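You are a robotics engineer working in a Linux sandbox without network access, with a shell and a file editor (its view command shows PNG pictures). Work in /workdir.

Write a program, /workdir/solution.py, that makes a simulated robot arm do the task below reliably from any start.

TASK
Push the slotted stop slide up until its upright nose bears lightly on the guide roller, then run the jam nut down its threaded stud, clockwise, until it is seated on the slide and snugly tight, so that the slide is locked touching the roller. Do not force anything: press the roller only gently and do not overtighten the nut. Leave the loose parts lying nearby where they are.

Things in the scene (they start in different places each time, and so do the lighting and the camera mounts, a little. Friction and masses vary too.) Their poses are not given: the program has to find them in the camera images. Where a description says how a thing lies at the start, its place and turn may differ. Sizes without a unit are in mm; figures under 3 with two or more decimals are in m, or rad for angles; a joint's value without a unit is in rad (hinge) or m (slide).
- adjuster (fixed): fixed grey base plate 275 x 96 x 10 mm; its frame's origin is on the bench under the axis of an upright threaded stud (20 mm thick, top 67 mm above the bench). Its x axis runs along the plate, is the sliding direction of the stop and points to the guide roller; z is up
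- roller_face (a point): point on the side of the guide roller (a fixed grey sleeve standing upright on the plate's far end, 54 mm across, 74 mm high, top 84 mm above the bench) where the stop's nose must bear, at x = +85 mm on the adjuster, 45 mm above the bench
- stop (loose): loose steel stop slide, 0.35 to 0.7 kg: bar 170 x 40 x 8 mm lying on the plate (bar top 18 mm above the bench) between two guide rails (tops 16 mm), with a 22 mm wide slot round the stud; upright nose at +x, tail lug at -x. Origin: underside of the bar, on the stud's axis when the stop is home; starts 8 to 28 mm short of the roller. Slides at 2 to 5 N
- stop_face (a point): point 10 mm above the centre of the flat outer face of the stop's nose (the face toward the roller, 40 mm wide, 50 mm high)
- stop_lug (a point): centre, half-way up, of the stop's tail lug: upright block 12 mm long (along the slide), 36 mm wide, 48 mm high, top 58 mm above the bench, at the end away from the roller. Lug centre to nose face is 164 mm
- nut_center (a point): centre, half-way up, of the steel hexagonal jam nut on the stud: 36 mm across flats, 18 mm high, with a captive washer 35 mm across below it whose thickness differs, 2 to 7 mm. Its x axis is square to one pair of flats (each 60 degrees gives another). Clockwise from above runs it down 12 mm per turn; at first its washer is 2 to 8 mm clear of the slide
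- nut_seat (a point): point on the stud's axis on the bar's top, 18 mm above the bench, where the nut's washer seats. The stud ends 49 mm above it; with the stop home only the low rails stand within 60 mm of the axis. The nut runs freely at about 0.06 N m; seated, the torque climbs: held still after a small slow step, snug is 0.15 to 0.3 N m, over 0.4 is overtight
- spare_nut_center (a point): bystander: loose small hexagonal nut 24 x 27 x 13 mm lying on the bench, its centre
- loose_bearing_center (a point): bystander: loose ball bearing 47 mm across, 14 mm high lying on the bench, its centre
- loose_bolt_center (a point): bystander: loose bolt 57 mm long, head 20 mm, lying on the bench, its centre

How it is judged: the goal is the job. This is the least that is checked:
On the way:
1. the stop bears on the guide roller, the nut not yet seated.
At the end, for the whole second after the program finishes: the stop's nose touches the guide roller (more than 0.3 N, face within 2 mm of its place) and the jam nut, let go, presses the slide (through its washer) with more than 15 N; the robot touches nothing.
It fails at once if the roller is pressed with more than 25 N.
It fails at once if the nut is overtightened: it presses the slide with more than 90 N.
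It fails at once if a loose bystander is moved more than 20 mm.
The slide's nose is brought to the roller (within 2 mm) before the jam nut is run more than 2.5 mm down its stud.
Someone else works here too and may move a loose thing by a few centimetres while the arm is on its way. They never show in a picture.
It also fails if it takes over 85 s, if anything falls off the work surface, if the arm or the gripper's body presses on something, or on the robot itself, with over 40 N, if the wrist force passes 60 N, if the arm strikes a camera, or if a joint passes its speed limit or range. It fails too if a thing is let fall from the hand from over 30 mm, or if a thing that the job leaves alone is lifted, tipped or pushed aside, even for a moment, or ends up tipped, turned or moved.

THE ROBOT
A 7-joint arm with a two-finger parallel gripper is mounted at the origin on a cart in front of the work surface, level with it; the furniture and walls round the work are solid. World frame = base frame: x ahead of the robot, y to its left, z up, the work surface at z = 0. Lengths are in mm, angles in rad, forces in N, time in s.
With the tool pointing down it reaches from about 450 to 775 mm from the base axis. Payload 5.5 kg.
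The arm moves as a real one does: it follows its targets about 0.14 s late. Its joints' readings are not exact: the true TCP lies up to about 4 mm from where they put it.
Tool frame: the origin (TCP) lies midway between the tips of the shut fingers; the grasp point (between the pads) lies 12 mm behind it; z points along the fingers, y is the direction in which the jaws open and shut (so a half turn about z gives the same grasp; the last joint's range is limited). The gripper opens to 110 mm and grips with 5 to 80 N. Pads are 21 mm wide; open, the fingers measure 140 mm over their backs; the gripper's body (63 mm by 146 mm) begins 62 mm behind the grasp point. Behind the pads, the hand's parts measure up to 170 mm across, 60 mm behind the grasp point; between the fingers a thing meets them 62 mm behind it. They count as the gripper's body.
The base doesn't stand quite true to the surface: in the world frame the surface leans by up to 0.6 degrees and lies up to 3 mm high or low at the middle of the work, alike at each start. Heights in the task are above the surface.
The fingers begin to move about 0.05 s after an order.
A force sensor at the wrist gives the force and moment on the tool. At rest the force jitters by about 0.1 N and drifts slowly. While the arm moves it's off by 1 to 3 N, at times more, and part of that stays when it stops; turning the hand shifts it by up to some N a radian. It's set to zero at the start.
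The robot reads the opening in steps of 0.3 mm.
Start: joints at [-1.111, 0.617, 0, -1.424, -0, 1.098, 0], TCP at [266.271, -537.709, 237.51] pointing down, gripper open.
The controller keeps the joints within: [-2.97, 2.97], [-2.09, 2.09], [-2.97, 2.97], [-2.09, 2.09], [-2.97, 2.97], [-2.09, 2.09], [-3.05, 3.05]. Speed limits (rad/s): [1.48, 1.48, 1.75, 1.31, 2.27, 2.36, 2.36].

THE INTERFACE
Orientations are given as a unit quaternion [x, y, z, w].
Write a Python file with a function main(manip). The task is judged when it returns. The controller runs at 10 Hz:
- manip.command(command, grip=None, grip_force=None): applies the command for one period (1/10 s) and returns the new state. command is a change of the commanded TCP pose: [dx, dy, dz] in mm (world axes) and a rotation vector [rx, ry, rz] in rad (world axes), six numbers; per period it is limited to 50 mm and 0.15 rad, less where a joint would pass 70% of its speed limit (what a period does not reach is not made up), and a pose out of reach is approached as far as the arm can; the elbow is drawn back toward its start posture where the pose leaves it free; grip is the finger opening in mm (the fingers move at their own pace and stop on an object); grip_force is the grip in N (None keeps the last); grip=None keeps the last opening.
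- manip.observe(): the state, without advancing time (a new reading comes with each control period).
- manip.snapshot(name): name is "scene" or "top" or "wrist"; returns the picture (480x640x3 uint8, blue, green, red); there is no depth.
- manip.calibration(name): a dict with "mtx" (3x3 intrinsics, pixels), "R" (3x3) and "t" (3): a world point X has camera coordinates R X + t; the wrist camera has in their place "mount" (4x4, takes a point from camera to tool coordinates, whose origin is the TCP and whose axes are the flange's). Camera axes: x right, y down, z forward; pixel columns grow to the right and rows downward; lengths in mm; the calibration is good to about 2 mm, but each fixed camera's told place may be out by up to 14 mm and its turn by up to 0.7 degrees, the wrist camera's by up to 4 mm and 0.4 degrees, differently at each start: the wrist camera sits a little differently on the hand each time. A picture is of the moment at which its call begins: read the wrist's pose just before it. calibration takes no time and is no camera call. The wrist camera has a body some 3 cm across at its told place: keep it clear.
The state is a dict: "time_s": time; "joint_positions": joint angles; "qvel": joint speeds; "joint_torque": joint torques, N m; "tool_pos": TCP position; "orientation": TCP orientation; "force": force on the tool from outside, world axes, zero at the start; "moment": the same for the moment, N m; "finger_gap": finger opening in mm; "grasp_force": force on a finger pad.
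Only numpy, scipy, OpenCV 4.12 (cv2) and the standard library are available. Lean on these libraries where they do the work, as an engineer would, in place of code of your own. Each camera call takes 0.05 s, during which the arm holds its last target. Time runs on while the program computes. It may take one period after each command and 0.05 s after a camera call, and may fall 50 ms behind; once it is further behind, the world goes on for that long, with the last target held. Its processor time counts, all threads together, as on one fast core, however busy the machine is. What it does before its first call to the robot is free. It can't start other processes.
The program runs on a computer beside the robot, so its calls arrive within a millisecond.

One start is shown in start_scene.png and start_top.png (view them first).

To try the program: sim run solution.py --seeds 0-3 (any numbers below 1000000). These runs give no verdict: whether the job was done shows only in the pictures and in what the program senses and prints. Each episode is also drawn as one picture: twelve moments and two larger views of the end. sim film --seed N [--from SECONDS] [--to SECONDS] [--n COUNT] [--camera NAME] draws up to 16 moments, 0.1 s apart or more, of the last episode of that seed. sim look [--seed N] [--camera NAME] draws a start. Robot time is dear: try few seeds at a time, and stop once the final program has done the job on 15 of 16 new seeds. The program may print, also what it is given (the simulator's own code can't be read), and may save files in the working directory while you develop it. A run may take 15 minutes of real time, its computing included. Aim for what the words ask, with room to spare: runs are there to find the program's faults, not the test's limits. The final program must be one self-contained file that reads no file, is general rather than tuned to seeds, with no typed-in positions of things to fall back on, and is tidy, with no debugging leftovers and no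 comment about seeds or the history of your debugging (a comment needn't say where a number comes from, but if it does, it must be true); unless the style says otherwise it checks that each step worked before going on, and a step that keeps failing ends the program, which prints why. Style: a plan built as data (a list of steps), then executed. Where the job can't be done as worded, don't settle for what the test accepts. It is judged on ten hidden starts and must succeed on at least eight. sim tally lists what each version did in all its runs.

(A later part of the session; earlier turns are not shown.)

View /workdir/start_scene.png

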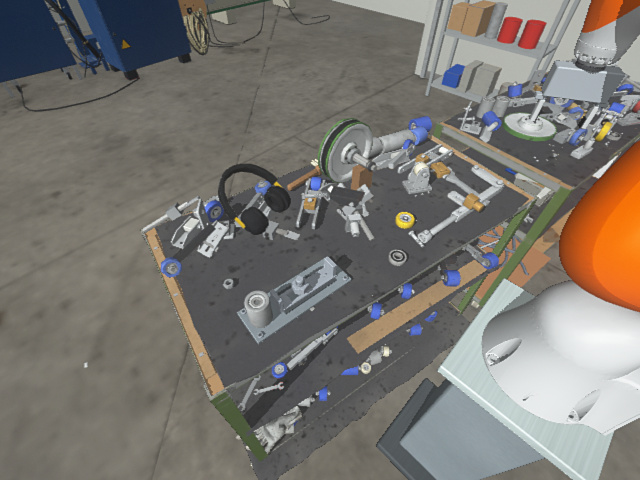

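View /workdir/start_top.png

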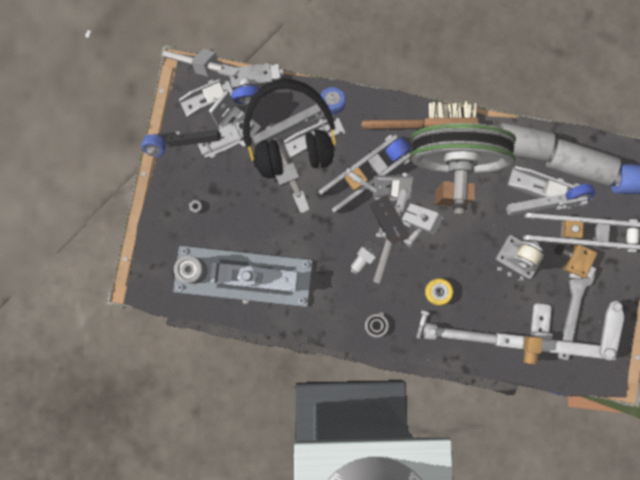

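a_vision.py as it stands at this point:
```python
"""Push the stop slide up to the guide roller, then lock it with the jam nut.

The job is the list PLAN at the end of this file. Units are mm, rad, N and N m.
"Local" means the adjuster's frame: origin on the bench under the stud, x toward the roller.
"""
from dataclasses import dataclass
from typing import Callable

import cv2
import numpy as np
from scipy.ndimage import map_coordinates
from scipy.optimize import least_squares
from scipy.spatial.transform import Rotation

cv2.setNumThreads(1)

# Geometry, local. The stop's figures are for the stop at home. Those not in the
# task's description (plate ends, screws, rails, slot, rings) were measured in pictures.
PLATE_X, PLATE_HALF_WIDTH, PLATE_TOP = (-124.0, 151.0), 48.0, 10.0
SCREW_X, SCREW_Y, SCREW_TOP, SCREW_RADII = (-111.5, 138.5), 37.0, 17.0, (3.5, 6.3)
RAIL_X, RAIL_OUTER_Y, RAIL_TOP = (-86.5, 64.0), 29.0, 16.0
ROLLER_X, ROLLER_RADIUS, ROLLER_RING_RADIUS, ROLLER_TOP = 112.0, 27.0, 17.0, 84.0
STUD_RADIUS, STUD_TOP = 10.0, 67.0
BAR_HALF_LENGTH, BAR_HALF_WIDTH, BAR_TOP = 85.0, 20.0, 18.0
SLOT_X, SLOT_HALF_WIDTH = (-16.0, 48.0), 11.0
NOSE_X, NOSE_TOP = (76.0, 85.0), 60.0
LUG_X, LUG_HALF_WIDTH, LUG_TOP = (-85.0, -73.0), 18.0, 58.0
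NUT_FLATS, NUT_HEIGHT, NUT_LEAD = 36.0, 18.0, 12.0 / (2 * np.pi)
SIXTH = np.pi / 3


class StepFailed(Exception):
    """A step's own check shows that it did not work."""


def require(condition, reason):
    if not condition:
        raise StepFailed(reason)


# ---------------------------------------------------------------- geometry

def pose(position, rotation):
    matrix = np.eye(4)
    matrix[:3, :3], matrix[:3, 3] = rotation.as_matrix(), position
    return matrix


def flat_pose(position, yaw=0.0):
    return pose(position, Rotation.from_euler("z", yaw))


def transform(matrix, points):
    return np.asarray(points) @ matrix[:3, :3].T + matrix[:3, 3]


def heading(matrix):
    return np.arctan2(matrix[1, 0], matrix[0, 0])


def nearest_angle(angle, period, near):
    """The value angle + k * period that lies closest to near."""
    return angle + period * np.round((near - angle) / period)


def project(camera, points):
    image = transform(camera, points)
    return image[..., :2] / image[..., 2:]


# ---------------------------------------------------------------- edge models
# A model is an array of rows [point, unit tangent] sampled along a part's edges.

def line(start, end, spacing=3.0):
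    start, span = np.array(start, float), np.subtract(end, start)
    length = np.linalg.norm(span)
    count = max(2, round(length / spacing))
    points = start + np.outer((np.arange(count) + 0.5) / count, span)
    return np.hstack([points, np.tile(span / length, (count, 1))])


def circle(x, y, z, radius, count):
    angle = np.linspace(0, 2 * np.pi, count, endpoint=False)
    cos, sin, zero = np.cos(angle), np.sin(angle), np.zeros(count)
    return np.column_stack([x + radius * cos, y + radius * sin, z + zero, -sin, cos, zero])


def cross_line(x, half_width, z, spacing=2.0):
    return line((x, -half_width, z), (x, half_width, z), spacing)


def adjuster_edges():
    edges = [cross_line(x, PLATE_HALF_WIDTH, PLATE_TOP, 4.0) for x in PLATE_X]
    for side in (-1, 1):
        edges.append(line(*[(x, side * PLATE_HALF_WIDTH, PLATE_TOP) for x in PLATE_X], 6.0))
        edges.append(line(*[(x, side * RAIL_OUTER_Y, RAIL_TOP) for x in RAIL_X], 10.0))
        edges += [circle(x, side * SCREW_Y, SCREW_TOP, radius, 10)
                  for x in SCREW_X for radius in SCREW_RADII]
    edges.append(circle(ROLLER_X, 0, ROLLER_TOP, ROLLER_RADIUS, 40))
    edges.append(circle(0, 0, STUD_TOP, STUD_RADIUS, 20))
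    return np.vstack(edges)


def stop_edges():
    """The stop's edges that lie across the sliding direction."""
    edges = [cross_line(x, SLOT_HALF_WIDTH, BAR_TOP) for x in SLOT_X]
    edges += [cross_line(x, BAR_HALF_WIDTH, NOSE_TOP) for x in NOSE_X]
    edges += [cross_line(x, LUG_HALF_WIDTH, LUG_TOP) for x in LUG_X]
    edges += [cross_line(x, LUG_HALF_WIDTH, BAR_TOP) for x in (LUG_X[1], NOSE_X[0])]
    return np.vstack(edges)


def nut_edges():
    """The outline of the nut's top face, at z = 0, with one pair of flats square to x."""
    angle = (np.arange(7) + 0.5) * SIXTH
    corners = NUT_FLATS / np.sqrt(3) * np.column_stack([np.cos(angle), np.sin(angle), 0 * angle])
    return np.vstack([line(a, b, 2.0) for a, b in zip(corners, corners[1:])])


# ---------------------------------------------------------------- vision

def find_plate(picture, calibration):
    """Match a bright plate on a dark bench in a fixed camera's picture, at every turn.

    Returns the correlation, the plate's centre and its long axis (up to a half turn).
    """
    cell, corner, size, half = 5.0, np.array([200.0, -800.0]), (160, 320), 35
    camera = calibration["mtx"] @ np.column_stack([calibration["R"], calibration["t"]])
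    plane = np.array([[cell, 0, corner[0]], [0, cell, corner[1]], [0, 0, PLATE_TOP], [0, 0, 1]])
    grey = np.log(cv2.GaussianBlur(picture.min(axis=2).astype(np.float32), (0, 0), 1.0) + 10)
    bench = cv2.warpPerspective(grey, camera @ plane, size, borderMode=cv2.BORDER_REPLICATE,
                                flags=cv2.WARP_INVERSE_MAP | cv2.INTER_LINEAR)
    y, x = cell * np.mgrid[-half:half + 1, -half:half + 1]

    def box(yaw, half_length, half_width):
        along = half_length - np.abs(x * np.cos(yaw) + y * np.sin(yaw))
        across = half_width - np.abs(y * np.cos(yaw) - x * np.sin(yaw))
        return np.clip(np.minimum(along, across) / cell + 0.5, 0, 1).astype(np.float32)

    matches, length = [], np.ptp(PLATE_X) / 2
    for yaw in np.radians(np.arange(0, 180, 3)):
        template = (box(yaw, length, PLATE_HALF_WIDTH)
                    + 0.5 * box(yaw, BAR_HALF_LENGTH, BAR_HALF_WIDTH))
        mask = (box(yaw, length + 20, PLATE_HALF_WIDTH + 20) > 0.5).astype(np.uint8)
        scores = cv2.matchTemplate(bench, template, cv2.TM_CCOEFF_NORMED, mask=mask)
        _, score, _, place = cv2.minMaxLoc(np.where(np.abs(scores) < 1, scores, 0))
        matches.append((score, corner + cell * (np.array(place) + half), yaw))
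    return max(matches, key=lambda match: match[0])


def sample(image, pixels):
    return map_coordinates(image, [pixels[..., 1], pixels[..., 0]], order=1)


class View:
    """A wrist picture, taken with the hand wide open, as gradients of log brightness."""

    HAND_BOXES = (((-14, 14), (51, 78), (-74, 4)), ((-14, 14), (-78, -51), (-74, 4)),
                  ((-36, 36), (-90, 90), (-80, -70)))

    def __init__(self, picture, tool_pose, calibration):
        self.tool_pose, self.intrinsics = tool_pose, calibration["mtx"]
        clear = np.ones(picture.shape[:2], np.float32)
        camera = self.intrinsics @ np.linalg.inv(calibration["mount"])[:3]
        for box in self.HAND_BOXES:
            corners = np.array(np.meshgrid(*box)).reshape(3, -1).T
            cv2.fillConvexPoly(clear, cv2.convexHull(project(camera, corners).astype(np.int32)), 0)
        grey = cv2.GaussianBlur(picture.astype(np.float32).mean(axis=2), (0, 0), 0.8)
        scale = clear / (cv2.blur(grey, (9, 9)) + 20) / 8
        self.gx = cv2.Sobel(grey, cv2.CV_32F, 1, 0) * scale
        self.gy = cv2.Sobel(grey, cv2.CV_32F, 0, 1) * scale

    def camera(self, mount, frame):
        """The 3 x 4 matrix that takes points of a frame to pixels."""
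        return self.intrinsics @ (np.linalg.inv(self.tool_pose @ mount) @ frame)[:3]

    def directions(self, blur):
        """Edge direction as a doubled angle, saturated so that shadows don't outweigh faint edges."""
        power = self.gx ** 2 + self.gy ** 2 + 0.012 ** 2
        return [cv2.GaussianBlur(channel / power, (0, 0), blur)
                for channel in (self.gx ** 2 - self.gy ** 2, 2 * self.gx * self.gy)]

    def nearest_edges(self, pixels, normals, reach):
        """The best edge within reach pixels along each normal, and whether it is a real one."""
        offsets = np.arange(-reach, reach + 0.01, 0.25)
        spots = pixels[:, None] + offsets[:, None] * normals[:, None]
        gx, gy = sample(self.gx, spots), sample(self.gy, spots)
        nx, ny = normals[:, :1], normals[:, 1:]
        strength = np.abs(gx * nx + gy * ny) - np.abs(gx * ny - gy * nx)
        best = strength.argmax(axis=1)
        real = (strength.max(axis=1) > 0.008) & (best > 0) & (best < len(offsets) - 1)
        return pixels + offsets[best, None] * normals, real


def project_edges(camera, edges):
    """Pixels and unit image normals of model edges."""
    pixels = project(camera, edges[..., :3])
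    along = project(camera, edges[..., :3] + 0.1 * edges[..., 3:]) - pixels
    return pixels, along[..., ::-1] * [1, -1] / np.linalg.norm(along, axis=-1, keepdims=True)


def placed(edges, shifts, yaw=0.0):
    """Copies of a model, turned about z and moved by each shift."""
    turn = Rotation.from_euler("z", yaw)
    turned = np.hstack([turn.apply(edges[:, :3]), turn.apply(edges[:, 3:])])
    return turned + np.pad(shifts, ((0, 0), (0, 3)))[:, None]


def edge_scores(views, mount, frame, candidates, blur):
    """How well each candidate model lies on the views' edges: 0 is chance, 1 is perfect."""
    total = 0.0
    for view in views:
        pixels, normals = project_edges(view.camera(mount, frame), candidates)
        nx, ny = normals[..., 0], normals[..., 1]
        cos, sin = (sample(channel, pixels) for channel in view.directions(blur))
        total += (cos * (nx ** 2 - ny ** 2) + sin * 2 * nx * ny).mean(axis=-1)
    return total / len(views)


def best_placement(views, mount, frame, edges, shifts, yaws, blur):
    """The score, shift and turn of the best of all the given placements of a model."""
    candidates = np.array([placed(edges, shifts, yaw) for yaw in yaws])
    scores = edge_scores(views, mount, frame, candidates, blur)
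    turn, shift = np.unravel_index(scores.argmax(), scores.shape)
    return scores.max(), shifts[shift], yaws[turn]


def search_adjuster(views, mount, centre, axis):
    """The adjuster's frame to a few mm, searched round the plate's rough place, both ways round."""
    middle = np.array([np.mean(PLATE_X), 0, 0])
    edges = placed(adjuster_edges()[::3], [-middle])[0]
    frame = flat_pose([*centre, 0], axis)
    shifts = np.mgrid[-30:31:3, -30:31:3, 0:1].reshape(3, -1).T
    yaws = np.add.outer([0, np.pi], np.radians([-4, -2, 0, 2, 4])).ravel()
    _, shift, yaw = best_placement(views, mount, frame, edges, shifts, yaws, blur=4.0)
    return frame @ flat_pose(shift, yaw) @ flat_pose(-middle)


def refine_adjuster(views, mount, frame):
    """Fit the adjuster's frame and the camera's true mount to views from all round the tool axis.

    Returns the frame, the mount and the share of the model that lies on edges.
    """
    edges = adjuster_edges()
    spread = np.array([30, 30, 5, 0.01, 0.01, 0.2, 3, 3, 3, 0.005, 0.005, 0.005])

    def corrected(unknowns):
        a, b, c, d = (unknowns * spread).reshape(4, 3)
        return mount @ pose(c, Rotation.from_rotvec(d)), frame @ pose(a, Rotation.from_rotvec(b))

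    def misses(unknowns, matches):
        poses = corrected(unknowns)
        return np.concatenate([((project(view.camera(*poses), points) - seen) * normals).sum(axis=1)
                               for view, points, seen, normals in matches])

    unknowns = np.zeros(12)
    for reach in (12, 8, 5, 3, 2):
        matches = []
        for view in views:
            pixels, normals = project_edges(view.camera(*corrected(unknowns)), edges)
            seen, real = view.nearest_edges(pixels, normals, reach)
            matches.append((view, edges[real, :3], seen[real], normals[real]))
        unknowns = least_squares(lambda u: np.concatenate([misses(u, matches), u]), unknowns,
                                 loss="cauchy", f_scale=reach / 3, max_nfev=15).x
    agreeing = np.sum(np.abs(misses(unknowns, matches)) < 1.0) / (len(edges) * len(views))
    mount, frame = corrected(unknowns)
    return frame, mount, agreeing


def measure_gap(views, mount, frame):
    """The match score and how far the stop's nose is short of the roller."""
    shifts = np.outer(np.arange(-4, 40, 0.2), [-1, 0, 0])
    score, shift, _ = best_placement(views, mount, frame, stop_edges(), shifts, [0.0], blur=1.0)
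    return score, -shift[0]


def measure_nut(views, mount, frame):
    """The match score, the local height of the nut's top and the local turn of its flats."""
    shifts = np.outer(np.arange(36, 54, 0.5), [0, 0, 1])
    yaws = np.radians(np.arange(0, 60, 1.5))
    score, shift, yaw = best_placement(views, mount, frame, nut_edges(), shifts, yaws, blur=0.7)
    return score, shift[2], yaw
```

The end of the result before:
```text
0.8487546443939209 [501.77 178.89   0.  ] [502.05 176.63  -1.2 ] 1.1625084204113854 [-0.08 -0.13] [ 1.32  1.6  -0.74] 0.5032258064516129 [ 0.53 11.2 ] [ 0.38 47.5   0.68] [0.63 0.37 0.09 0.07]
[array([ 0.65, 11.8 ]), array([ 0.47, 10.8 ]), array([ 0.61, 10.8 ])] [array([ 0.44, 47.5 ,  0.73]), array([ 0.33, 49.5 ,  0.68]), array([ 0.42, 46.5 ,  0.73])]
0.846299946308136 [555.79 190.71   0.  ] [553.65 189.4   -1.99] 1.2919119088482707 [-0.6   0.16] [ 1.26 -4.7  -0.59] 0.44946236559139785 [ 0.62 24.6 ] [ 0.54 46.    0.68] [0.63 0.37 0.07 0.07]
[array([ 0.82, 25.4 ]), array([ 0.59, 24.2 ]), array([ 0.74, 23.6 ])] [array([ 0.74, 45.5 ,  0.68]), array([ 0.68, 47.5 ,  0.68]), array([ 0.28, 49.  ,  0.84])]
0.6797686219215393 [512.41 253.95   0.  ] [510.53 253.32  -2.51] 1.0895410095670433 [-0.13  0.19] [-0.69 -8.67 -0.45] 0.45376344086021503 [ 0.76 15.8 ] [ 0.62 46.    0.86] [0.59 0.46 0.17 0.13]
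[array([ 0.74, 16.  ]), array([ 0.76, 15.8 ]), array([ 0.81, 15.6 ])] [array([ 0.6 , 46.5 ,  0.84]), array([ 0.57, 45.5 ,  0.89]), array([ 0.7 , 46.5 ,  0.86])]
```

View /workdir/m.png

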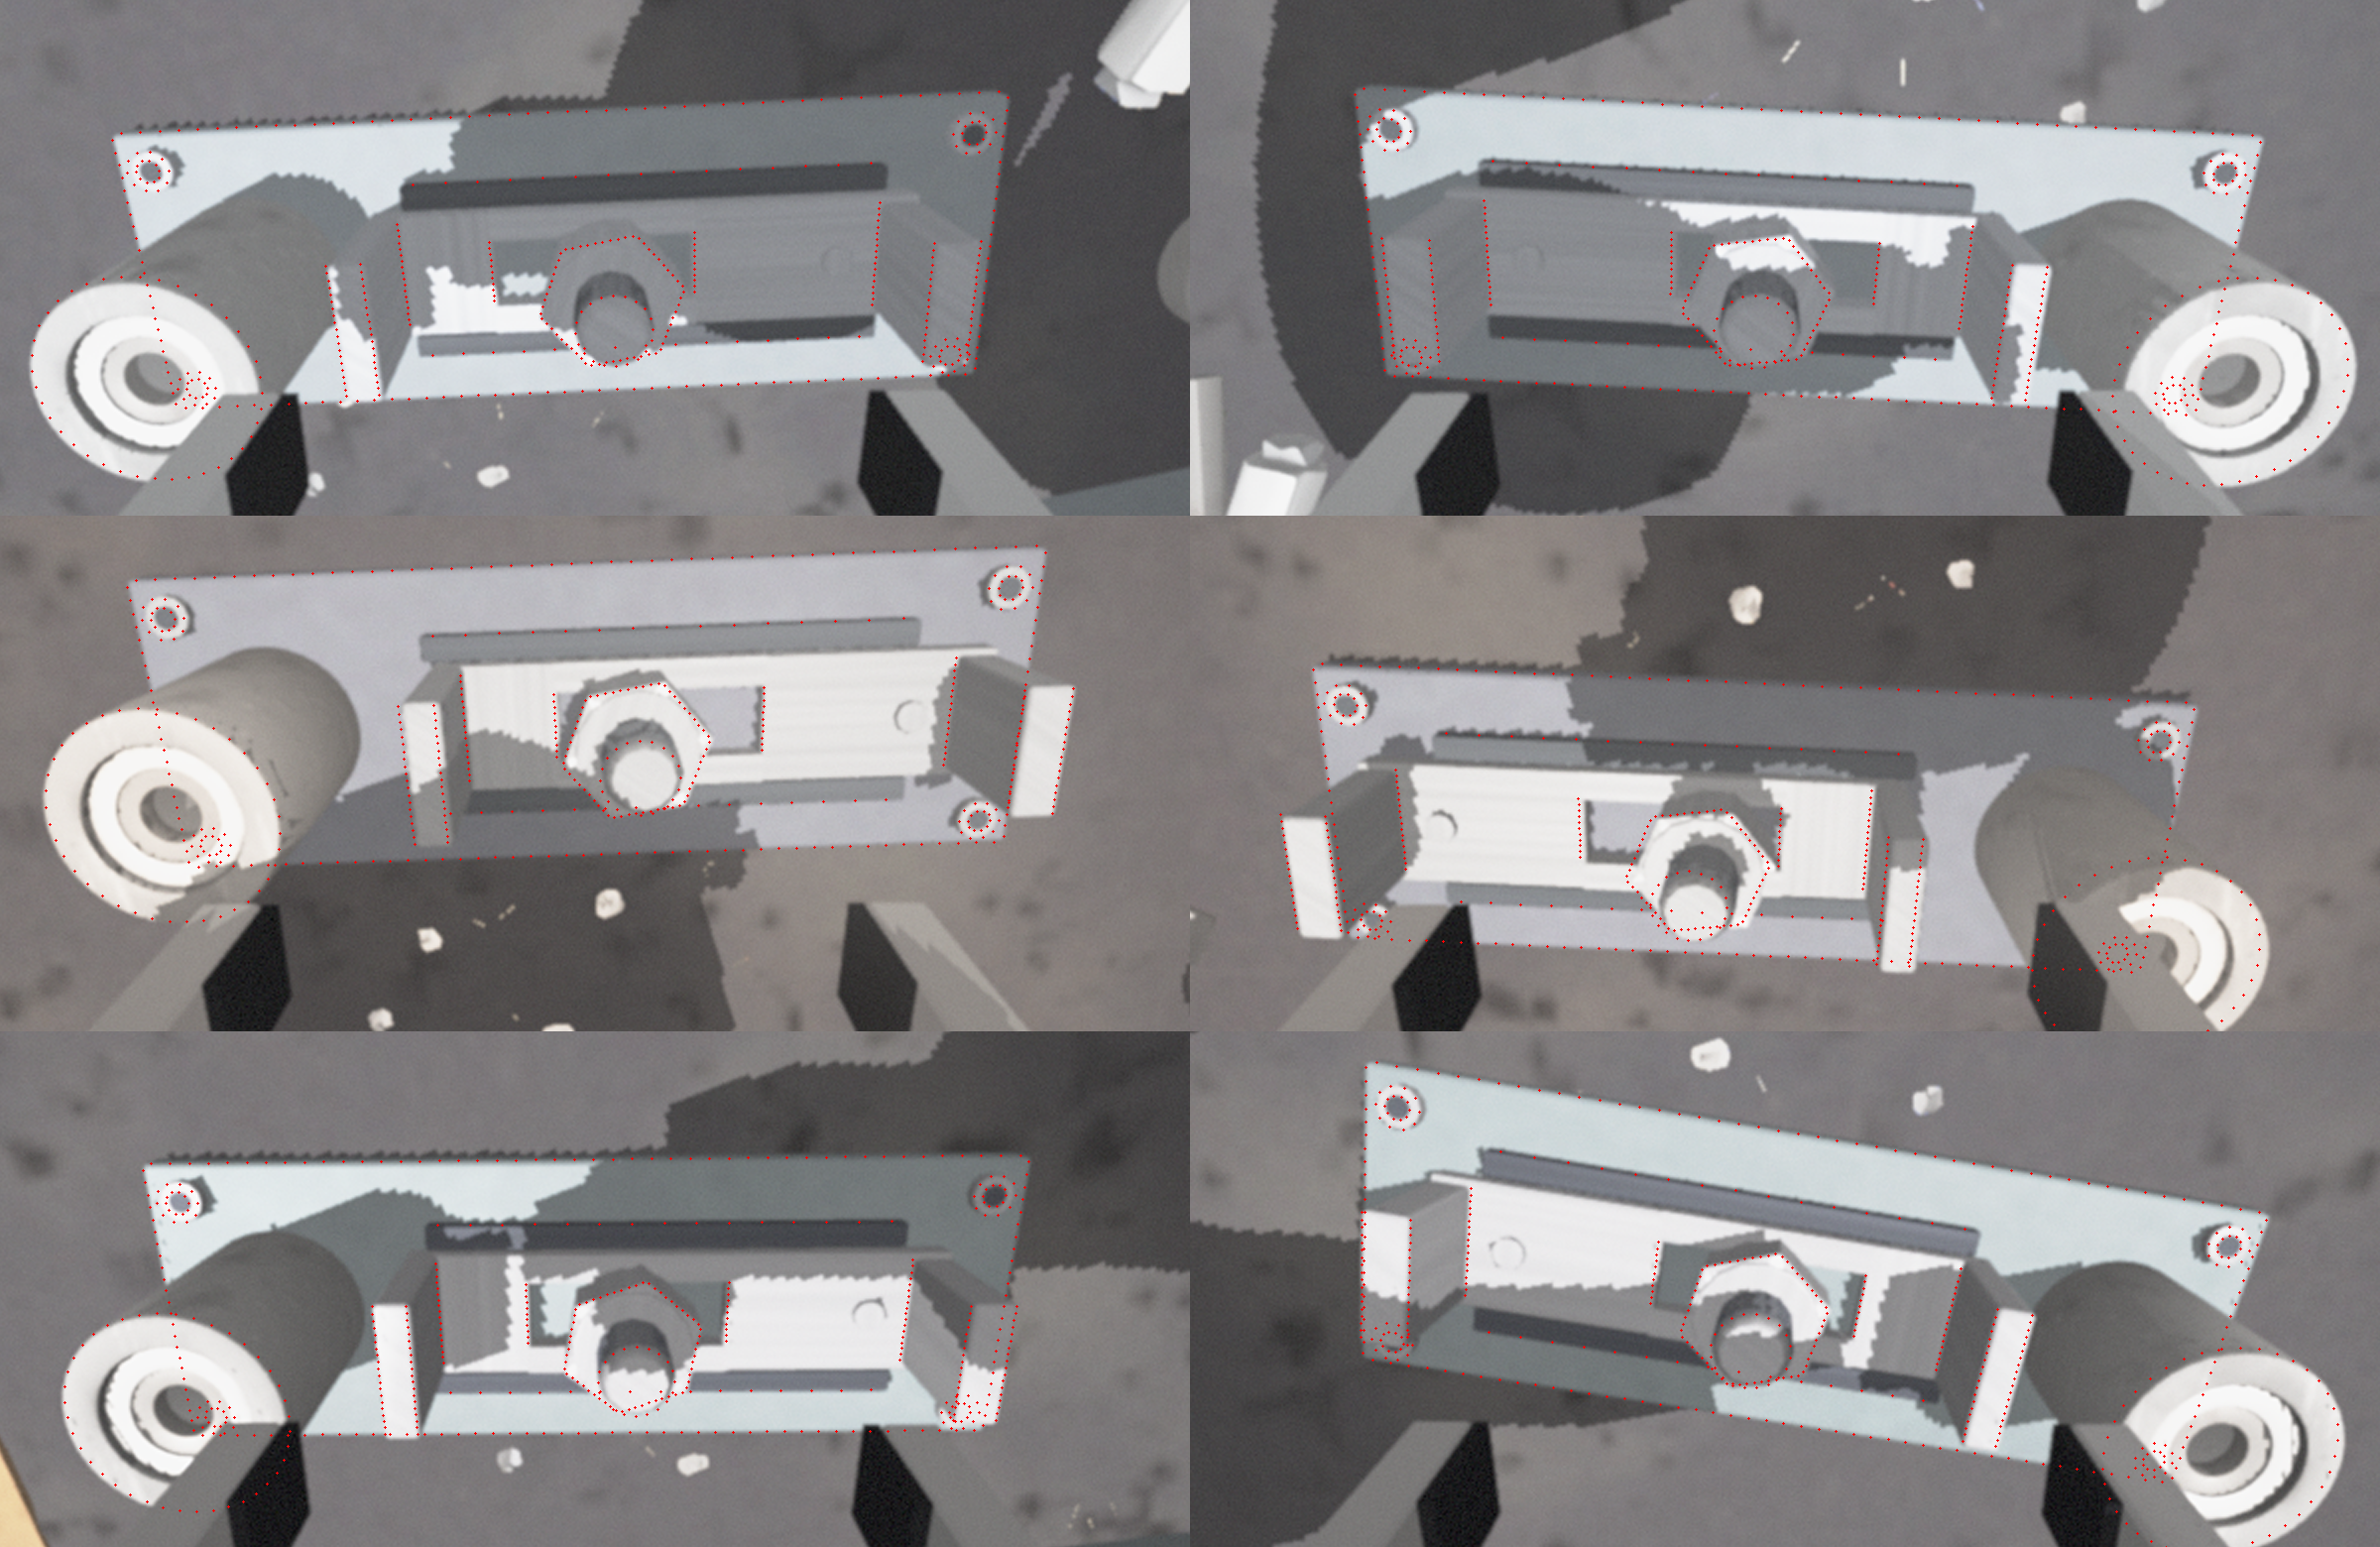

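```bash
cd /workdir; ls; sed -i 's/^STUD_RADIUS, STUD_TOP = 10.0, 67.0/STUD_END_RADIUS, STUD_TOP = 8.4, 67.0/; s/STUD_TOP, STUD_RADIUS, 20/STUD_TOP, STUD_END_RADIUS, 20/; s/^ROLLER_X, ROLLER_RADIUS, ROLLER_RING_RADIUS, ROLLER_TOP = 112.0, 27.0, 17.0, 84.0/ROLLER_X, ROLLER_RADIUS, ROLLER_TOP = 112.0, 27.0, 84.0/; s/rails, slot, rings)/rails, slot, stud end)/' a_vision.py
cat > b_arm.py <<'E'

# ---------------------------------------------------------------- arm

PERIOD = 0.1
WIDE_OPEN = 110.0
BUMP_FORCE = 12.0


def eased(duration):
    """Fractions of a move, one per period, starting and ending at rest."""
    t = np.linspace(0, 1, max(4, int(np.ceil(1.5 * duration / PERIOD))) + 1)[1:]
    return t * t * (3 - 2 * t)


def neutral_yaw(position):
    """The tool's yaw at which the last joint is in the middle of its range."""
    return np.arctan2(position[1], position[0]) + np.pi


class Arm:
    """Keeps the commanded pose: a position and a yaw, with the tool pointing down."""

    def __init__(self, manip):
        self.manip = manip
        self.state = manip.observe()
        self.position = np.array(self.state["tool_pos"], float)
        self.rotation = Rotation.from_quat(self.state["orientation"])
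        self.yaw = nearest_angle(heading(self.rotation.as_matrix()), 2 * np.pi,
                                 neutral_yaw(self.position))

    @property
    def wrench(self):
        return np.concatenate([self.state["force"], self.state["moment"]])

    def command(self, position, yaw, **hand):
        rotation = Rotation.from_euler("xz", [np.pi, yaw])
        change = np.concatenate([position - self.position,
                                 (rotation * self.rotation.inv()).as_rotvec()])
        self.state = self.manip.command(change, **hand)
        self.position, self.yaw, self.rotation = np.array(position, float), yaw, rotation

    def nudge(self, shift=0.0, turn=0.0, **hand):
        self.command(self.position + shift, self.yaw + turn, **hand)

    def hold(self, periods, average=1):
        """Stand still; returns the mean wrench of the last periods."""
        readings = []
        for _ in range(periods):
            self.nudge()
            readings.append(self.wrench)
        return np.mean(readings[-average:], axis=0)

    def follow(self, path):
        """Go through free space; at a bump, back off and fail."""
        unloaded, behind = self.wrench[:3], [(self.position, self.yaw)]
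        for position, yaw in [*path, path[-1], path[-1], path[-1]]:
            self.command(position, yaw)
            if np.linalg.norm(self.wrench[:3] - unloaded) > BUMP_FORCE:
                self.command(*behind[-4:][0])
                self.hold(3)
                raise StepFailed("the hand met something on its way")
            behind.append((position, yaw))
        require(np.linalg.norm(self.state["tool_pos"] - self.position) < 3.0,
                "the arm did not reach its target")

    def move(self, position, yaw=None, speed=200.0, turn_rate=1.4):
        span = position - self.position
        turn = 0.0 if yaw is None else yaw - self.yaw
        fractions = eased(max(np.linalg.norm(span) / speed, abs(turn) / turn_rate))
        self.follow([(self.position + f * span, self.yaw + f * turn) for f in fractions])

    def swing(self, position, yaw, base_rate=0.6, turn_rate=1.3, speed=200.0):
        """Travel on an arc about the base."""
        start, end = (np.array([np.hypot(p[0], p[1]), np.arctan2(p[1], p[0]), p[2], y])
                      for p, y in ((self.position, self.yaw), (position, yaw)))
        fractions = eased(np.max(np.abs(end - start) / [speed, base_rate, speed, turn_rate]))
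        self.follow([(np.array([r * np.cos(a), r * np.sin(a), z]), y)
                     for r, a, z, y in start + np.outer(fractions, end - start)])

    def set_opening(self, opening, force=20.0):
        for _ in range(25):
            self.nudge(grip=opening, grip_force=force)
            if abs(self.state["finger_gap"] - opening) < 1.5:
                return
        raise StepFailed(f"the fingers did not reach {opening:.0f} mm")

    def look(self):
        self.hold(2)
        tool_pose = pose(self.state["tool_pos"], Rotation.from_quat(self.state["orientation"]))
        return View(self.manip.snapshot("wrist"), tool_pose, self.manip.calibration("wrist"))

E
cat > dbg.py <<'E'

import pickle as _pk
_main = main
class _Rec:
    def __init__(s,m): s.m=m; s.log=[]; s.pics=[]
    def command(s,c,**k):
        st=s.m.command(c,**k); s.log.append((np.array(c),k,st)); return st
    def observe(s): return s.m.observe()
    def calibration(s,n): return s.m.calibration(n)
    def snapshot(s,n):
        st=s.m.observe(); im=s.m.snapshot(n); s.pics.append((n,st,im,s.m.calibration(n))); return im
def main(m):
    np.set_printoptions(precision=3,suppress=True,linewidth=200)
    r=_Rec(m); k=int(abs(m.calibration('top')['t'][0])*1000); print('key',k)
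    try: _main(r)
    finally: _pk.dump((r.log,r.pics),open(f'd/r_{k}.pkl','wb'))
E
cat > p2.py <<'E'
def main(m):
    A=Arm(m)
    sc,c,a=find_plate(m.snapshot('top'),m.calibration('top'))
    n=neutral_yaw(c)
    A.swing(np.array([*c,A.position[2]]),n-2.1)
    V=[]
    for y in (-2.1,-.7,.7,2.1):
        A.move(np.array([*c,125]),n+y); V.append(A.look())
    M=m.calibration('wrist')['mount']
    fr,M2,ag=refine_adjuster(V,M,search_adjuster(V,M,c,a))
    g=measure_gap(V,M2,fr);nut=measure_nut(V,M2,fr)
    print(A.state['time_s'],fr[:3,3],fr[:2,2]*57,M2[:3,3]-M[:3,3],ag,g,nut)
    L=lambda *p: transform(fr,p); ex=fr[:3,0]; inv=np.linalg.inv(fr)
    yaw=nearest_angle(heading(fr)+np.pi/2,np.pi,n+1.1)
    A.nudge(grip=0,grip_force=40)
    A.move(L(-85-g[1]-27,0,125),yaw); A.set_opening(0,40)
    A.move(L(-85-g[1]-27,0,42),speed=100)
    w0=A.hold(4,3)
    def pr(t=''):
        w=A.wrench-w0
        print(t,round(A.state['time_s'],1),transform(inv,A.position),transform(inv,A.state['tool_pos']),round(A.yaw,3),(Rotation.from_quat(A.state['orientation'])*A.rotation.inv()).as_rotvec()[2].round(4),w[:3]@fr[:3,:3],w[3:]@fr[:3,:3],round(A.state['finger_gap'],1),round(A.state['grasp_force'],1))
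    for i in range(120):
        x=transform(inv,A.position)[0]
        A.nudge(ex*(1. if x<-103 else .2)); pr()
        if -(A.wrench-w0)[:3]@ex>9: break
    for i in range(6): A.nudge(); pr('h')
    for i in range(10): A.nudge(-ex*.15); pr('b')
    A.move(A.position-8*ex); A.move(A.position+[0,0,83]); A.nudge(grip=110); A.move(L(0,0,125)); A.set_opening(110)
    v=A.look(); print('gap',measure_gap([v],M2,fr),measure_nut([v],M2,fr))
    yaw=nearest_angle(heading(fr)+nut[2]+np.pi/2,SIXTH,n+2.2)
    A.nudge(grip=56);A.move(L(0,0,85),yaw);A.set_opening(56)
    A.move(L(0,0,max(nut[1]-17,30)),speed=60)
    A.set_opening(44);w0=A.hold(4,3)
    def comply():
        f=(A.wrench-w0)[:3]; return np.clip(.01*(f-np.clip(f,-1.5,1.5)),-.3,.3)
    for i in range(12): A.nudge(comply(),grip=max(25,42-2*i),grip_force=10); pr('g')
    for i in range(6): A.nudge(comply(),grip=20,grip_force=40); pr('G')
    for i in range(150):
        A.nudge(comply()-[0,0,.03*NUT_LEAD],-.03); pr('t')
        if (A.wrench-w0)[5]>.15 or np.linalg.norm((A.wrench-w0)[:3])>30: break
    for j in range(12):
        for i in range(5): A.nudge(comply()); pr('s')
        if (A.wrench-w0)[5]>.21: break
        A.nudge(comply(),-.02)
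    A.set_opening(56); A.move(L(0,0,125),speed=100); A.set_opening(110)
    v=A.look(); print('gap',measure_gap([v],M2,fr),measure_nut([v],M2,fr))
E
cat a_vision.py b_arm.py p2.py dbg.py > r.py; sim run r.py --seeds 0
```

```text
a_vision.py
d
lib0.py
m.png
p0.py
p1.py
pics
r.py
start_scene.png
start_top.png
t0.py
t1.py
t2.py
seed 0: ran (39.25 s, 0.6 s of it while the program computed)
  peaks (forces smoothed over 0.04 s; joint_speed as a share of its limit): {'wrist_N': 18.05, 'joint_speed': 0.5}
  printed:
    key 128054
    12.0417 [501.924 176.288  -1.308] [0.01  0.192] [-1.451  2.005 -0.436] 0.4935483870967742 (np.float64(0.509385476404604), np.float64(11.600000000000014)) (np.float64(0.5411136102799021), np.float64(45.5), np.float64(0.7068583470577035))
     16.1 [-122.6    0.    42. ] [-123.475    0.038   41.993] 5.874 -0.0001 [-0.252 -0.069 -0.12 ] [-0.008 -0.007 -0.005] 0.6 0.0
     16.2 [-121.6   -0.    42. ] [-122.762    0.012   41.986] 5.874 -0.0 [-0.214 -0.14   0.075] [-0.001 -0.008 -0.005] 0.6 0.0
     16.4 [-120.6    0.    42. ] [-121.852    0.005   41.991] 5.874 -0.0 [-0.257  0.083  0.147] [-0.006 -0.014 -0.01 ] 0.6 0.0
     16.4 [-119.6    0.    42. ] [-120.88     0.029   41.986] 5.874 0.0 [-0.225  0.115 -0.073] [ 0.003 -0.013 -0.019] 0.6 0.0
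     16.6 [-118.6   -0.    42. ] [-119.868    0.039   41.984] 5.874 0.0 [ 0.058  0.122 -0.022] [-0.015 -0.01  -0.018] 0.6 0.0
     16.6 [-117.6    0.    42. ] [-118.889   -0.007   42.   ] 5.874 0.0 [-0.059  0.087 -0.005] [ 0.011 -0.003 -0.009] 0.6 0.0
     16.8 [-116.6   -0.    42. ] [-117.929    0.002   41.979] 5.874 0.0 [ 0.045  0.288 -0.104] [-0.015 -0.017 -0.001] 0.6 0.0
     16.9 [-115.6   -0.    42. ] [-116.877    0.026   41.987] 5.874 0.0001 [-0.087 -0.008  0.101] [-0.016 -0.005  0.009] 0.6 0.0
     16.9 [-114.6   -0.    42. ] [-115.881    0.007   41.997] 5.874 0.0 [-0.376 -0.202 -0.05 ] [-0.019 -0.001 -0.008] 0.6 0.0
     17.1 [-113.6   -0.    42. ] [-114.861    0.02    42.005] 5.874 0.0 [-0.289 -0.203  0.195] [-0.013 -0.018  0.002] 0.6 0.0
     17.1 [-112.6   -0.    42. ] [-113.878    0.021   41.998] 5.874 0.0 [-0.264  0.166  0.134] [-0.014 -0.007  0.002] 0.6 0.0
     17.2 [-111.6   -0.    42. ] [-112.903    0.025   41.986] 5.874 0.0 [-0.269  0.267 -0.018] [ 0.002  0.002 -0.016] 0.6 0.0
     17.4 [-110.6   -0.    42. ] [-111.903    0.021   41.997] 5.874 0.0 [-4.482 -0.543  0.94 ] [-0.146  0.804 -0.038] 0.6 2.2
     17.4 [-109.6   -0.    42. ] [-111.333    0.056   41.982] 5.874 -0.0004 [-7.615 -0.123  5.173] [-0.065  1.289 -0.034] 0.6 3.6
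     17.6 [-108.6   -0.    42. ] [-110.364    0.031   41.996] 5.874 -0.0004 [-7.436 -0.216  4.98 ] [-0.044  1.304 -0.023] 0.6 3.6
     17.6 [-107.6   -0.    42. ] [-109.373    0.018   42.011] 5.874 -0.0004 [-8.088 -0.067  5.912] [-0.051  1.407 -0.023] 0.6 3.9
     17.8 [-106.6   -0.    42. ] [-108.401    0.01    42.018] 5.874 -0.0005 [-8.4    0.084  6.815] [-0.035  1.458 -0.002] 0.6 4.1
     17.9 [-105.6   -0.    42. ] [-107.415    0.013   42.009] 5.874 -0.0004 [-8.063  0.125  6.731] [-0.013  1.444 -0.017] 0.6 4.1
     17.9 [-104.6   -0.    42. ] [-106.439    0.027   42.005] 5.874 -0.0005 [-7.639 -0.043  6.191] [-0.034  1.361 -0.02 ] 0.6 3.7
     18.1 [-103.6   -0.    42. ] [-105.425    0.005   42.026] 5.874 -0.0004 [-8.078 -0.176  6.942] [-0.051  1.417 -0.01 ] 0.6 4.0
     18.1 [-102.6   -0.    42. ] [-104.406    0.045   42.018] 5.874 -0.0004 [-8.349 -0.212  7.101] [-0.04   1.449 -0.01 ] 0.6 4.1
     18.2 [-102.4   -0.    42. ] [-103.537    0.056   42.003] 5.874 -0.0004 [-8.609  0.058  7.219] [-0.026  1.483 -0.017] 0.6 4.2
     18.4 [-102.2   -0.    42. ] [-103.052    0.01    42.031] 5.874 -0.0004 [-8.673 -0.244  7.285] [-0.047  1.493 -0.022] 0.6 4.2
     18.4 [-102.    0.   42.] [-102.804    0.023   42.014] 5.874 -0.0004 [-8.795 -0.263  7.339] [-0.053  1.486 -0.016] 0.6 4.2
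     18.6 [-101.8    0.    42. ] [-102.584    0.014   42.02 ] 5.874 -0.0004 [-8.336 -0.273  7.082] [-0.045  1.456 -0.019] 0.6 4.1
     18.6 [-101.6    0.    42. ] [-102.391    0.017   42.026] 5.874 -0.0004 [-8.641 -0.179  7.244] [-0.034  1.525 -0.015] 0.6 4.2
     18.8 [-101.4    0.    42. ] [-102.168    0.033   42.02 ] 5.874 -0.0004 [-8.254 -0.066  6.745] [-0.026  1.435 -0.026] 0.6 4.0
     18.9 [-101.2    0.    42. ] [-101.985    0.012   42.02 ] 5.874 -0.0004 [-8.798 -0.058  7.527] [-0.009  1.52  -0.003] 0.6 4.3
     18.9 [-101.    0.   42.] [-101.769    0.008   42.028] 5.874 -0.0004 [-8.322 -0.306  6.814] [-0.05   1.449 -0.014] 0.6 4.1
     19.1 [-100.8    0.    42. ] [-101.592    0.032   42.013] 5.874 -0.0004 [-8.606 -0.358  7.206] [-0.026  1.487 -0.003] 0.6 4.2
     19.1 [-100.6    0.    42. ] [-101.388    0.005   42.029] 5.874 -0.0004 [-8.148 -0.304  6.612] [-0.032  1.414  0.005] 0.6 4.0
     19.2 [-100.4    0.    42. ] [-101.184    0.031   42.005] 5.874 -0.0004 [-8.363 -0.117  7.11 ] [-0.034  1.463 -0.003] 0.6 4.1
     19.4 [-100.2    0.    42. ] [-100.976    0.025   42.025] 5.874 -0.0004 [-8.69  -0.106  7.303] [-0.031  1.508 -0.015] 0.6 4.2
     19.4 [-100.    0.   42.] [-100.791    0.015   42.019] 5.874 -0.0004 [-8.071 -0.095  6.636] [-0.07   1.431 -0.005] 0.6 4.0
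     19.6 [-99.8   0.   42. ] [-100.591    0.013   42.012] 5.874 -0.0004 [-8.662 -0.166  7.28 ] [-0.023  1.508 -0.009] 0.6 4.2
     19.6 [-99.6   0.   42. ] [-100.35     0.017   42.017] 5.874 -0.0004 [-8.167 -0.172  7.043] [-0.038  1.454 -0.004] 0.6 4.1
     19.8 [-99.4   0.   42. ] [-100.188    0.038   42.018] 5.874 -0.0004 [-8.62  -0.066  7.465] [-0.017  1.497  0.003] 0.6 4.2
     19.9 [-99.2   0.   42. ] [-99.995   0.015  42.026] 5.874 -0.0005 [-8.726 -0.038  7.46 ] [-0.03   1.501 -0.011] 0.6 4.3
     19.9 [-99.   0.  42.] [-99.93    0.05   42.024] 5.874 -0.0005 [-11.737  -0.071   9.788] [-0.041  2.06  -0.   ] 0.6 5.8
    h 20.1 [-99.   0.  42.] [-99.908   0.054  42.016] 5.874 -0.0006 [-13.495   0.081  11.071] [ 0.011  2.384 -0.002] 0.6 6.7
    h 20.1 [-99.   0.  42.] [-99.908   0.073  41.994] 5.874 -0.0007 [-13.929  -0.139  11.632] [-0.01   2.475  0.003] 0.6 6.9
    h 20.2 [-99.   0.  42.] [-99.89    0.068  42.013] 5.874 -0.0007 [-13.879   0.002  11.658] [-0.02   2.456  0.014] 0.6 6.9
    h 20.4 [-99.   0.  42.] [-99.879   0.044  42.017] 5.874 -0.0007 [-13.697  -0.143  11.481] [-0.031  2.449  0.001] 0.6 6.9
    h 20.4 [-99.   0.  42.] [-99.883   0.031  42.014] 5.874 -0.0007 [-13.674  -0.274  11.399] [-0.043  2.421 -0.   ] 0.6 6.8
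    h 20.6 [-99.   0.  42.] [-99.87    0.029  42.015] 5.874 -0.0007 [-13.791  -0.236  11.348] [-0.073  2.449  0.01 ] 0.6 6.9
    b 20.6 [-99.15   0.    42.  ] [-99.874   0.021  42.027] 5.874 -0.0007 [-13.086  -0.192  11.167] [-0.048  2.332  0.014] 0.6 6.6
    b 20.8 [-99.3   0.   42. ] [-99.888   0.022  42.028] 5.874 -0.0007 [-11.674  -0.188  10.236] [-0.023  2.065 -0.005] 0.6 5.8
    b 20.9 [-99.45   0.    42.  ] [-99.915   0.001  42.038] 5.874 -0.0005 [-9.896 -0.13   8.571] [-0.033  1.73  -0.008] 0.6 4.9
    b 20.9 [-99.6   0.   42. ] [-99.942   0.025  42.018] 5.874 -0.0004 [-7.756 -0.085  6.749] [-0.003  1.391  0.   ] 0.6 3.9
    b 21.1 [-99.75   0.    42.  ] [-99.968   0.025  42.013] 5.874 -0.0003 [-5.979 -0.037  5.335] [-0.022  1.054  0.007] 0.6 3.0
    b 21.1 [-99.9   0.   42. ] [-100.004    0.028   42.   ] 5.874 -0.0003 [-3.854 -0.143  3.053] [-0.024  0.703 -0.015] 0.6 2.0
    b 21.2 [-100.05    0.     42.  ] [-100.036    0.026   41.995] 5.874 -0.0001 [-2.098 -0.11   1.664] [-0.021  0.358 -0.009] 0.6 1.0
    b 21.4 [-100.2    0.    42. ] [-100.055    0.01    42.   ] 5.874 -0.0001 [-0.377 -0.03   0.321] [-0.028  0.056 -0.015] 0.6 0.2
    b 21.4 [-100.35    0.     42.  ] [-100.153    0.027   41.992] 5.874 0.0 [ 0.086 -0.084  0.087] [ 0.016 -0.002  0.016] 0.6 0.0
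    b 21.6 [-100.5    0.    42. ] [-100.294    0.006   41.996] 5.874 0.0001 [ 0.139  0.302 -0.02 ] [-0.028  0.002 -0.005] 0.6 0.0
    gap (np.float64(0.6425083784548508), np.float64(-0.3999999999999968)) (np.float64(0.5849568437195248), np.float64(45.5), np.float64(0.7068583470577035))
    g 28.2 [ 0.  0. 30.] [-0.006  0.018 29.997] 5.533 0.0 [ 0.021  0.03  -0.178] [-0.002 -0.003 -0.004] 42.6 0.0
    g 28.3 [ 0.  0. 30.] [ 0.007  0.014 29.991] 5.533 -0.0 [0.118 0.051 0.029] [ 0.005 -0.013 -0.003] 40.9 0.0
    g 28.4 [ 0.  0. 30.] [-0.     0.015 30.003] 5.533 -0.0 [0.016 0.032 0.   ] [0.007 0.002 0.006] 38.9 0.0
    g 28.5 [ 0.  0. 30.] [-0.008  0.015 29.98 ] 5.533 0.0 [ 0.222 -0.043 -0.212] [-0.046 -0.155  0.007] 36.9 0.5
    g 28.6 [ 0.  0. 30.] [ 0.212 -0.072 30.016] 5.533 0.0001 [ 2.808 -1.18  -1.651] [-0.2   -0.512  0.036] 36.1 10.0
    g 28.7 [ 0.008 -0.004 29.998] [ 0.234 -0.051 30.029] 5.533 0.0002 [ 2.651 -1.074 -1.618] [-0.186 -0.524  0.05 ] 36.1 10.0
    g 28.8 [ 0.015 -0.007 29.997] [ 0.235 -0.068 30.029] 5.533 0.0002 [ 2.616 -1.088 -1.477] [-0.174 -0.518  0.035] 36.1 10.0
    g 28.9 [ 0.021 -0.01  29.997] [ 0.21  -0.071 30.019] 5.533 0.0002 [ 2.401 -0.986 -1.413] [-0.169 -0.491  0.041] 36.1 10.0
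    g 29.0 [ 0.026 -0.012 29.997] [ 0.211 -0.048 30.012] 5.533 0.0002 [ 2.508 -1.026 -1.247] [-0.149 -0.463  0.041] 36.1 10.0
    g 29.1 [ 0.031 -0.015 29.997] [ 0.21  -0.082 30.024] 5.533 0.0001 [ 2.324 -0.711 -1.243] [-0.161 -0.458  0.033] 36.1 10.0
    g 29.2 [ 0.034 -0.014 29.997] [ 0.219 -0.091 30.049] 5.533 0.0002 [ 2.26  -0.865 -1.108] [-0.127 -0.446  0.028] 36.1 10.0
    g 29.3 [ 0.037 -0.015 29.997] [ 0.212 -0.065 30.013] 5.533 0.0002 [ 2.379 -0.872 -1.4  ] [-0.129 -0.44   0.035] 36.1 10.0
    G 29.4 [ 0.041 -0.016 29.997] [ 0.222 -0.056 30.028] 5.533 0.0001 [ 2.079 -0.821 -1.123] [-0.119 -0.416  0.031] 35.8 40.0
    G 29.5 [ 0.042 -0.016 29.997] [ 0.201 -0.061 30.015] 5.533 0.0001 [ 2.239 -0.67  -0.923] [-0.115 -0.386  0.003] 35.8 40.0
    G 29.6 [ 0.045 -0.015 29.997] [ 0.201 -0.048 30.004] 5.533 0.0001 [ 1.999 -0.799 -1.039] [-0.124 -0.378  0.023] 35.8 40.0
    G 29.7 [ 0.045 -0.015 29.997] [ 0.205 -0.072 30.016] 5.533 0.0001 [ 2.012 -0.765 -1.162] [-0.119 -0.387  0.018] 35.8 40.0
    G 29.8 [ 0.046 -0.015 29.997] [ 0.22  -0.048 30.021] 5.533 0.0001 [ 1.873 -0.652 -1.009] [-0.135 -0.387  0.009] 35.8 40.0
    G 29.9 [ 0.046 -0.015 29.997] [ 0.218 -0.08  30.025] 5.533 0.0001 [ 2.059 -0.643 -1.12 ] [-0.13  -0.356  0.027] 35.8 40.0
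    t 30.0 [ 0.047 -0.015 29.94 ] [ 0.208 -0.053 30.005] 5.503 0.0252 [ 2.165 -0.514 -1.158] [-0.099 -0.399  0.051] 35.8 40.0
    t 30.1 [ 0.05  -0.014 29.883] [ 0.23  -0.056 29.972] 5.473 0.0348 [ 1.809 -0.414 -0.348] [-0.099 -0.401  0.048] 35.8 40.0
    t 30.2 [ 0.05  -0.013 29.825] [ 0.23  -0.046 29.918] 5.443 0.0376 [ 1.869 -0.431 -0.434] [-0.1   -0.392  0.05 ] 35.8 40.0
    t 30.3 [ 0.05  -0.013 29.768] [ 0.23  -0.052 29.866] 5.413 0.0384 [ 2.007 -0.63  -0.395] [-0.069 -0.376  0.051] 35.8 40.0
    t 30.4 [ 0.051 -0.013 29.711] [ 0.213 -0.023 29.81 ] 5.383 0.0386 [ 1.889 -0.375  0.035] [-0.034 -0.357  0.048] 35.8 40.0
    t 30.5 [ 0.052 -0.012 29.654] [ 0.208 -0.032 29.757] 5.353 0.0387 [ 1.815 -0.001  0.303] [ 0.002 -0.333  0.037] 35.8 40.0
    t 30.6 [ 0.054 -0.012 29.596] [ 0.192 -0.029 29.712] 5.323 0.0386 [1.501 0.023 0.761] [ 0.023 -0.32   0.053] 35.8 40.0
    t 30.7 [ 0.054 -0.012 29.539] [ 0.226 -0.025 29.659] 5.293 0.0387 [1.669 0.519 0.884] [ 0.053 -0.323  0.056] 35.8 40.0
    t 30.8 [ 0.057 -0.011 29.482] [ 0.233 -0.009 29.603] 5.263 0.0387 [1.54  0.546 1.026] [ 0.078 -0.326  0.056] 35.8 40.0
    t 30.9 [ 0.058 -0.01  29.424] [ 0.212 -0.012 29.533] 5.233 0.0386 [1.343 0.559 1.295] [ 0.086 -0.304  0.044] 35.8 40.0
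    t 31.0 [ 0.058 -0.01  29.367] [ 0.234 -0.012 29.499] 5.203 0.0387 [1.395 0.71  1.514] [ 0.106 -0.32   0.029] 35.8 40.0
    t 31.1 [ 0.059 -0.01  29.31 ] [ 0.203  0.006 29.423] 5.173 0.0386 [1.345 0.845 1.839] [ 0.134 -0.313  0.054] 35.8 40.0
    t 31.2 [ 0.06  -0.009 29.256] [ 0.245 -0.019 29.397] 5.143 0.0387 [1.507 0.868 1.726] [ 0.157 -0.291  0.046] 35.8 40.0
    t 31.3 [ 0.062 -0.008 29.201] [ 0.23   0.023 29.315] 5.113 0.0387 [1.673 1.064 1.697] [ 0.161 -0.307  0.056] 35.8 40.0
    t 31.4 [ 0.067 -0.006 29.145] [ 0.213 -0.004 29.268] 5.083 0.0386 [1.235 1.157 1.956] [ 0.178 -0.304  0.039] 35.8 40.0
    t 31.5 [ 0.068 -0.006 29.093] [ 0.208  0.027 29.214] 5.053 0.0386 [1.354 1.454 2.049] [ 0.195 -0.295  0.047] 35.8 40.0
    t 31.6 [ 0.071 -0.004 29.041] [ 0.222  0.002 29.178] 5.023 0.0387 [1.055 1.252 2.029] [ 0.214 -0.299  0.032] 35.8 40.0
    t 31.7 [ 0.071 -0.004 28.989] [ 0.237  0.01  29.122] 4.993 0.0387 [1.483 1.319 1.886] [ 0.215 -0.299  0.031] 35.8 40.0
    t 31.8 [ 0.075 -0.003 28.935] [ 0.24   0.04  29.053] 4.963 0.0387 [1.272 1.277 2.116] [ 0.238 -0.306  0.042] 35.8 40.0
    t 31.9 [ 0.077 -0.002 28.884] [ 0.217  0.052 28.988] 4.933 0.0387 [1.256 1.488 1.625] [ 0.229 -0.309  0.062] 35.8 40.0
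    t 32.0 [ 0.079 -0.001 28.828] [ 0.247  0.029 28.956] 4.903 0.0386 [1.413 1.635 1.766] [ 0.277 -0.316  0.041] 35.8 40.0
    t 32.1 [ 0.083  0.001 28.773] [ 0.217  0.053 28.894] 4.873 0.0387 [1.338 1.761 1.8  ] [ 0.284 -0.325  0.053] 35.8 40.0
    t 32.2 [ 0.088  0.003 28.719] [ 0.249  0.029 28.851] 4.843 0.0387 [1.271 1.797 1.955] [ 0.297 -0.309  0.056] 35.8 40.0
    t 32.3 [ 0.091  0.004 28.666] [ 0.231  0.056 28.789] 4.813 0.0386 [1.343 1.547 2.012] [ 0.292 -0.317  0.052] 35.8 40.0
    t 32.4 [ 0.095  0.006 28.614] [ 0.258  0.063 28.732] 4.783 0.0387 [1.538 2.045 2.023] [ 0.316 -0.318  0.04 ] 35.8 40.0
    t 32.5 [ 0.102  0.009 28.562] [ 0.255  0.067 28.676] 4.753 0.0387 [1.647 2.238 2.239] [ 0.322 -0.314  0.053] 35.8 40.0
    t 32.6 [ 0.11   0.012 28.512] [ 0.257  0.099 28.626] 4.723 0.0387 [0.862 2.02  2.204] [ 0.342 -0.294  0.056] 35.8 40.0
    t 32.7 [ 0.111  0.013 28.462] [ 0.245  0.091 28.567] 4.693 0.0387 [1.456 1.982 2.051] [ 0.343 -0.296  0.045] 35.8 40.0
    t 32.8 [ 0.117  0.016 28.41 ] [ 0.251  0.094 28.509] 4.663 0.0387 [1.13  2.247 1.794] [ 0.34  -0.3    0.041] 35.8 40.0
    t 32.9 [ 0.121  0.018 28.355] [ 0.247  0.1   28.461] 4.633 0.0387 [1.2   2.223 1.821] [ 0.358 -0.305  0.054] 35.8 40.0
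    t 33.0 [ 0.125  0.021 28.301] [ 0.257  0.123 28.395] 4.603 0.0387 [1.138 2.453 1.928] [ 0.368 -0.313  0.054] 35.8 40.0
    t 33.1 [ 0.129  0.026 28.248] [ 0.261  0.093 28.352] 4.573 0.0387 [1.567 2.557 2.071] [ 0.391 -0.321  0.052] 35.8 40.0
    t 33.2 [ 0.137  0.032 28.197] [ 0.287  0.131 28.297] 4.543 0.0387 [1.374 2.235 1.696] [ 0.378 -0.305  0.04 ] 35.8 40.0
    t 33.3 [ 0.143  0.034 28.141] [ 0.254  0.144 28.23 ] 4.513 0.0387 [1.586 2.341 1.624] [ 0.387 -0.33   0.056] 35.8 40.0
    t 33.4 [ 0.152  0.038 28.085] [ 0.273  0.125 28.184] 4.483 0.0387 [1.371 2.65  1.732] [ 0.393 -0.32   0.052] 35.8 40.0
    t 33.5 [ 0.158  0.045 28.03 ] [ 0.293  0.137 28.125] 4.453 0.0387 [1.515 2.774 1.776] [ 0.434 -0.322  0.06 ] 35.8 40.0
    t 33.6 [ 0.165  0.053 27.975] [ 0.3    0.157 28.076] 4.423 0.0387 [1.172 2.238 1.538] [ 0.42  -0.305  0.045] 35.8 40.0
    t 33.7 [ 0.17   0.056 27.918] [ 0.302  0.161 28.028] 4.393 0.0387 [1.4   2.555 1.938] [ 0.403 -0.316  0.043] 35.8 40.0
    t 33.8 [ 0.176  0.062 27.866] [ 0.294  0.172 27.964] 4.363 0.0387 [1.179 2.266 1.981] [ 0.422 -0.303  0.053] 35.8 40.0
    t 33.9 [ 0.18   0.065 27.813] [ 0.293  0.168 27.902] 4.333 0.0387 [0.987 2.465 1.941] [ 0.429 -0.303  0.05 ] 35.8 40.0
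    t 34.0 [ 0.183  0.07  27.76 ] [ 0.298  0.194 27.851] 4.303 0.0387 [1.042 2.546 1.936] [ 0.435 -0.34   0.049] 35.8 40.0
    t 34.1 [ 0.185  0.076 27.707] [ 0.3    0.188 27.796] 4.273 0.0387 [1.267 2.819 1.605] [ 0.434 -0.347  0.041] 35.8 40.0
    t 34.2 [ 0.191  0.084 27.651] [ 0.314  0.215 27.736] 4.243 0.0387 [1.27  2.8   1.123] [ 0.449 -0.333  0.052] 35.8 40.0
    t 34.3 [ 0.196  0.093 27.593] [ 0.304  0.207 27.677] 4.213 0.0387 [1.341 2.986 1.217] [ 0.443 -0.345  0.057] 35.8 40.0
    t 34.4 [ 0.201  0.103 27.536] [ 0.322  0.214 27.636] 4.183 0.0387 [1.256 2.838 1.176] [ 0.435 -0.337  0.043] 35.8 40.0
    t 34.5 [ 0.206  0.112 27.479] [ 0.317  0.222 27.565] 4.153 0.0387 [1.456 2.897 1.685] [ 0.429 -0.333  0.05 ] 35.8 40.0
    t 34.6 [ 0.213  0.121 27.423] [ 0.344  0.239 27.522] 4.123 0.0387 [1.047 3.007 1.967] [ 0.461 -0.324  0.058] 35.8 40.0
    t 34.7 [ 0.216  0.131 27.371] [ 0.318  0.233 27.467] 4.093 0.0387 [0.992 3.105 2.671] [ 0.509 -0.289  0.088] 35.8 40.0
    t 34.8 [ 0.219  0.143 27.325] [ 0.338  0.237 27.43 ] 4.063 0.0387 [1.238 3.191 3.024] [ 0.543 -0.308  0.118] 35.8 40.0
    t 34.9 [ 0.224  0.155 27.283] [ 0.336  0.237 27.401] 4.033 0.0388 [0.957 3.592 4.046] [ 0.584 -0.299  0.17 ] 35.8 40.0
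    s 35.0 [ 0.225  0.171 27.308] [ 0.325  0.197 27.392] 4.033 0.0137 [0.065 2.445 4.076] [ 0.413 -0.135  0.248] 35.8 40.0
    s 35.1 [ 0.222  0.178 27.334] [ 0.357  0.216 27.372] 4.033 0.0041 [1.109 2.235 3.029] [ 0.422 -0.335  0.235] 35.8 40.0
    s 35.2 [ 0.226  0.18  27.349] [ 0.357  0.248 27.371] 4.033 0.0014 [1.266 2.313 1.798] [ 0.364 -0.358  0.276] 35.8 40.0
    s 35.3 [ 0.231  0.184 27.352] [ 0.354  0.212 27.384] 4.033 0.0006 [1.287 2.181 1.238] [ 0.38  -0.371  0.228] 35.8 40.0
    s 35.4 [ 0.236  0.186 27.352] [ 0.363  0.216 27.373] 4.033 0.0003 [1.202 1.953 0.848] [ 0.317 -0.37   0.232] 35.8 40.0
    gap (np.float64(0.3991781205624901), np.float64(0.20000000000000373)) (np.float64(0.5800782407279927), np.float64(41.5), np.float64(0.2879793265790644))
seed 0 drawn, picture: /workdir/pics/film_6_0.png
1 run
```

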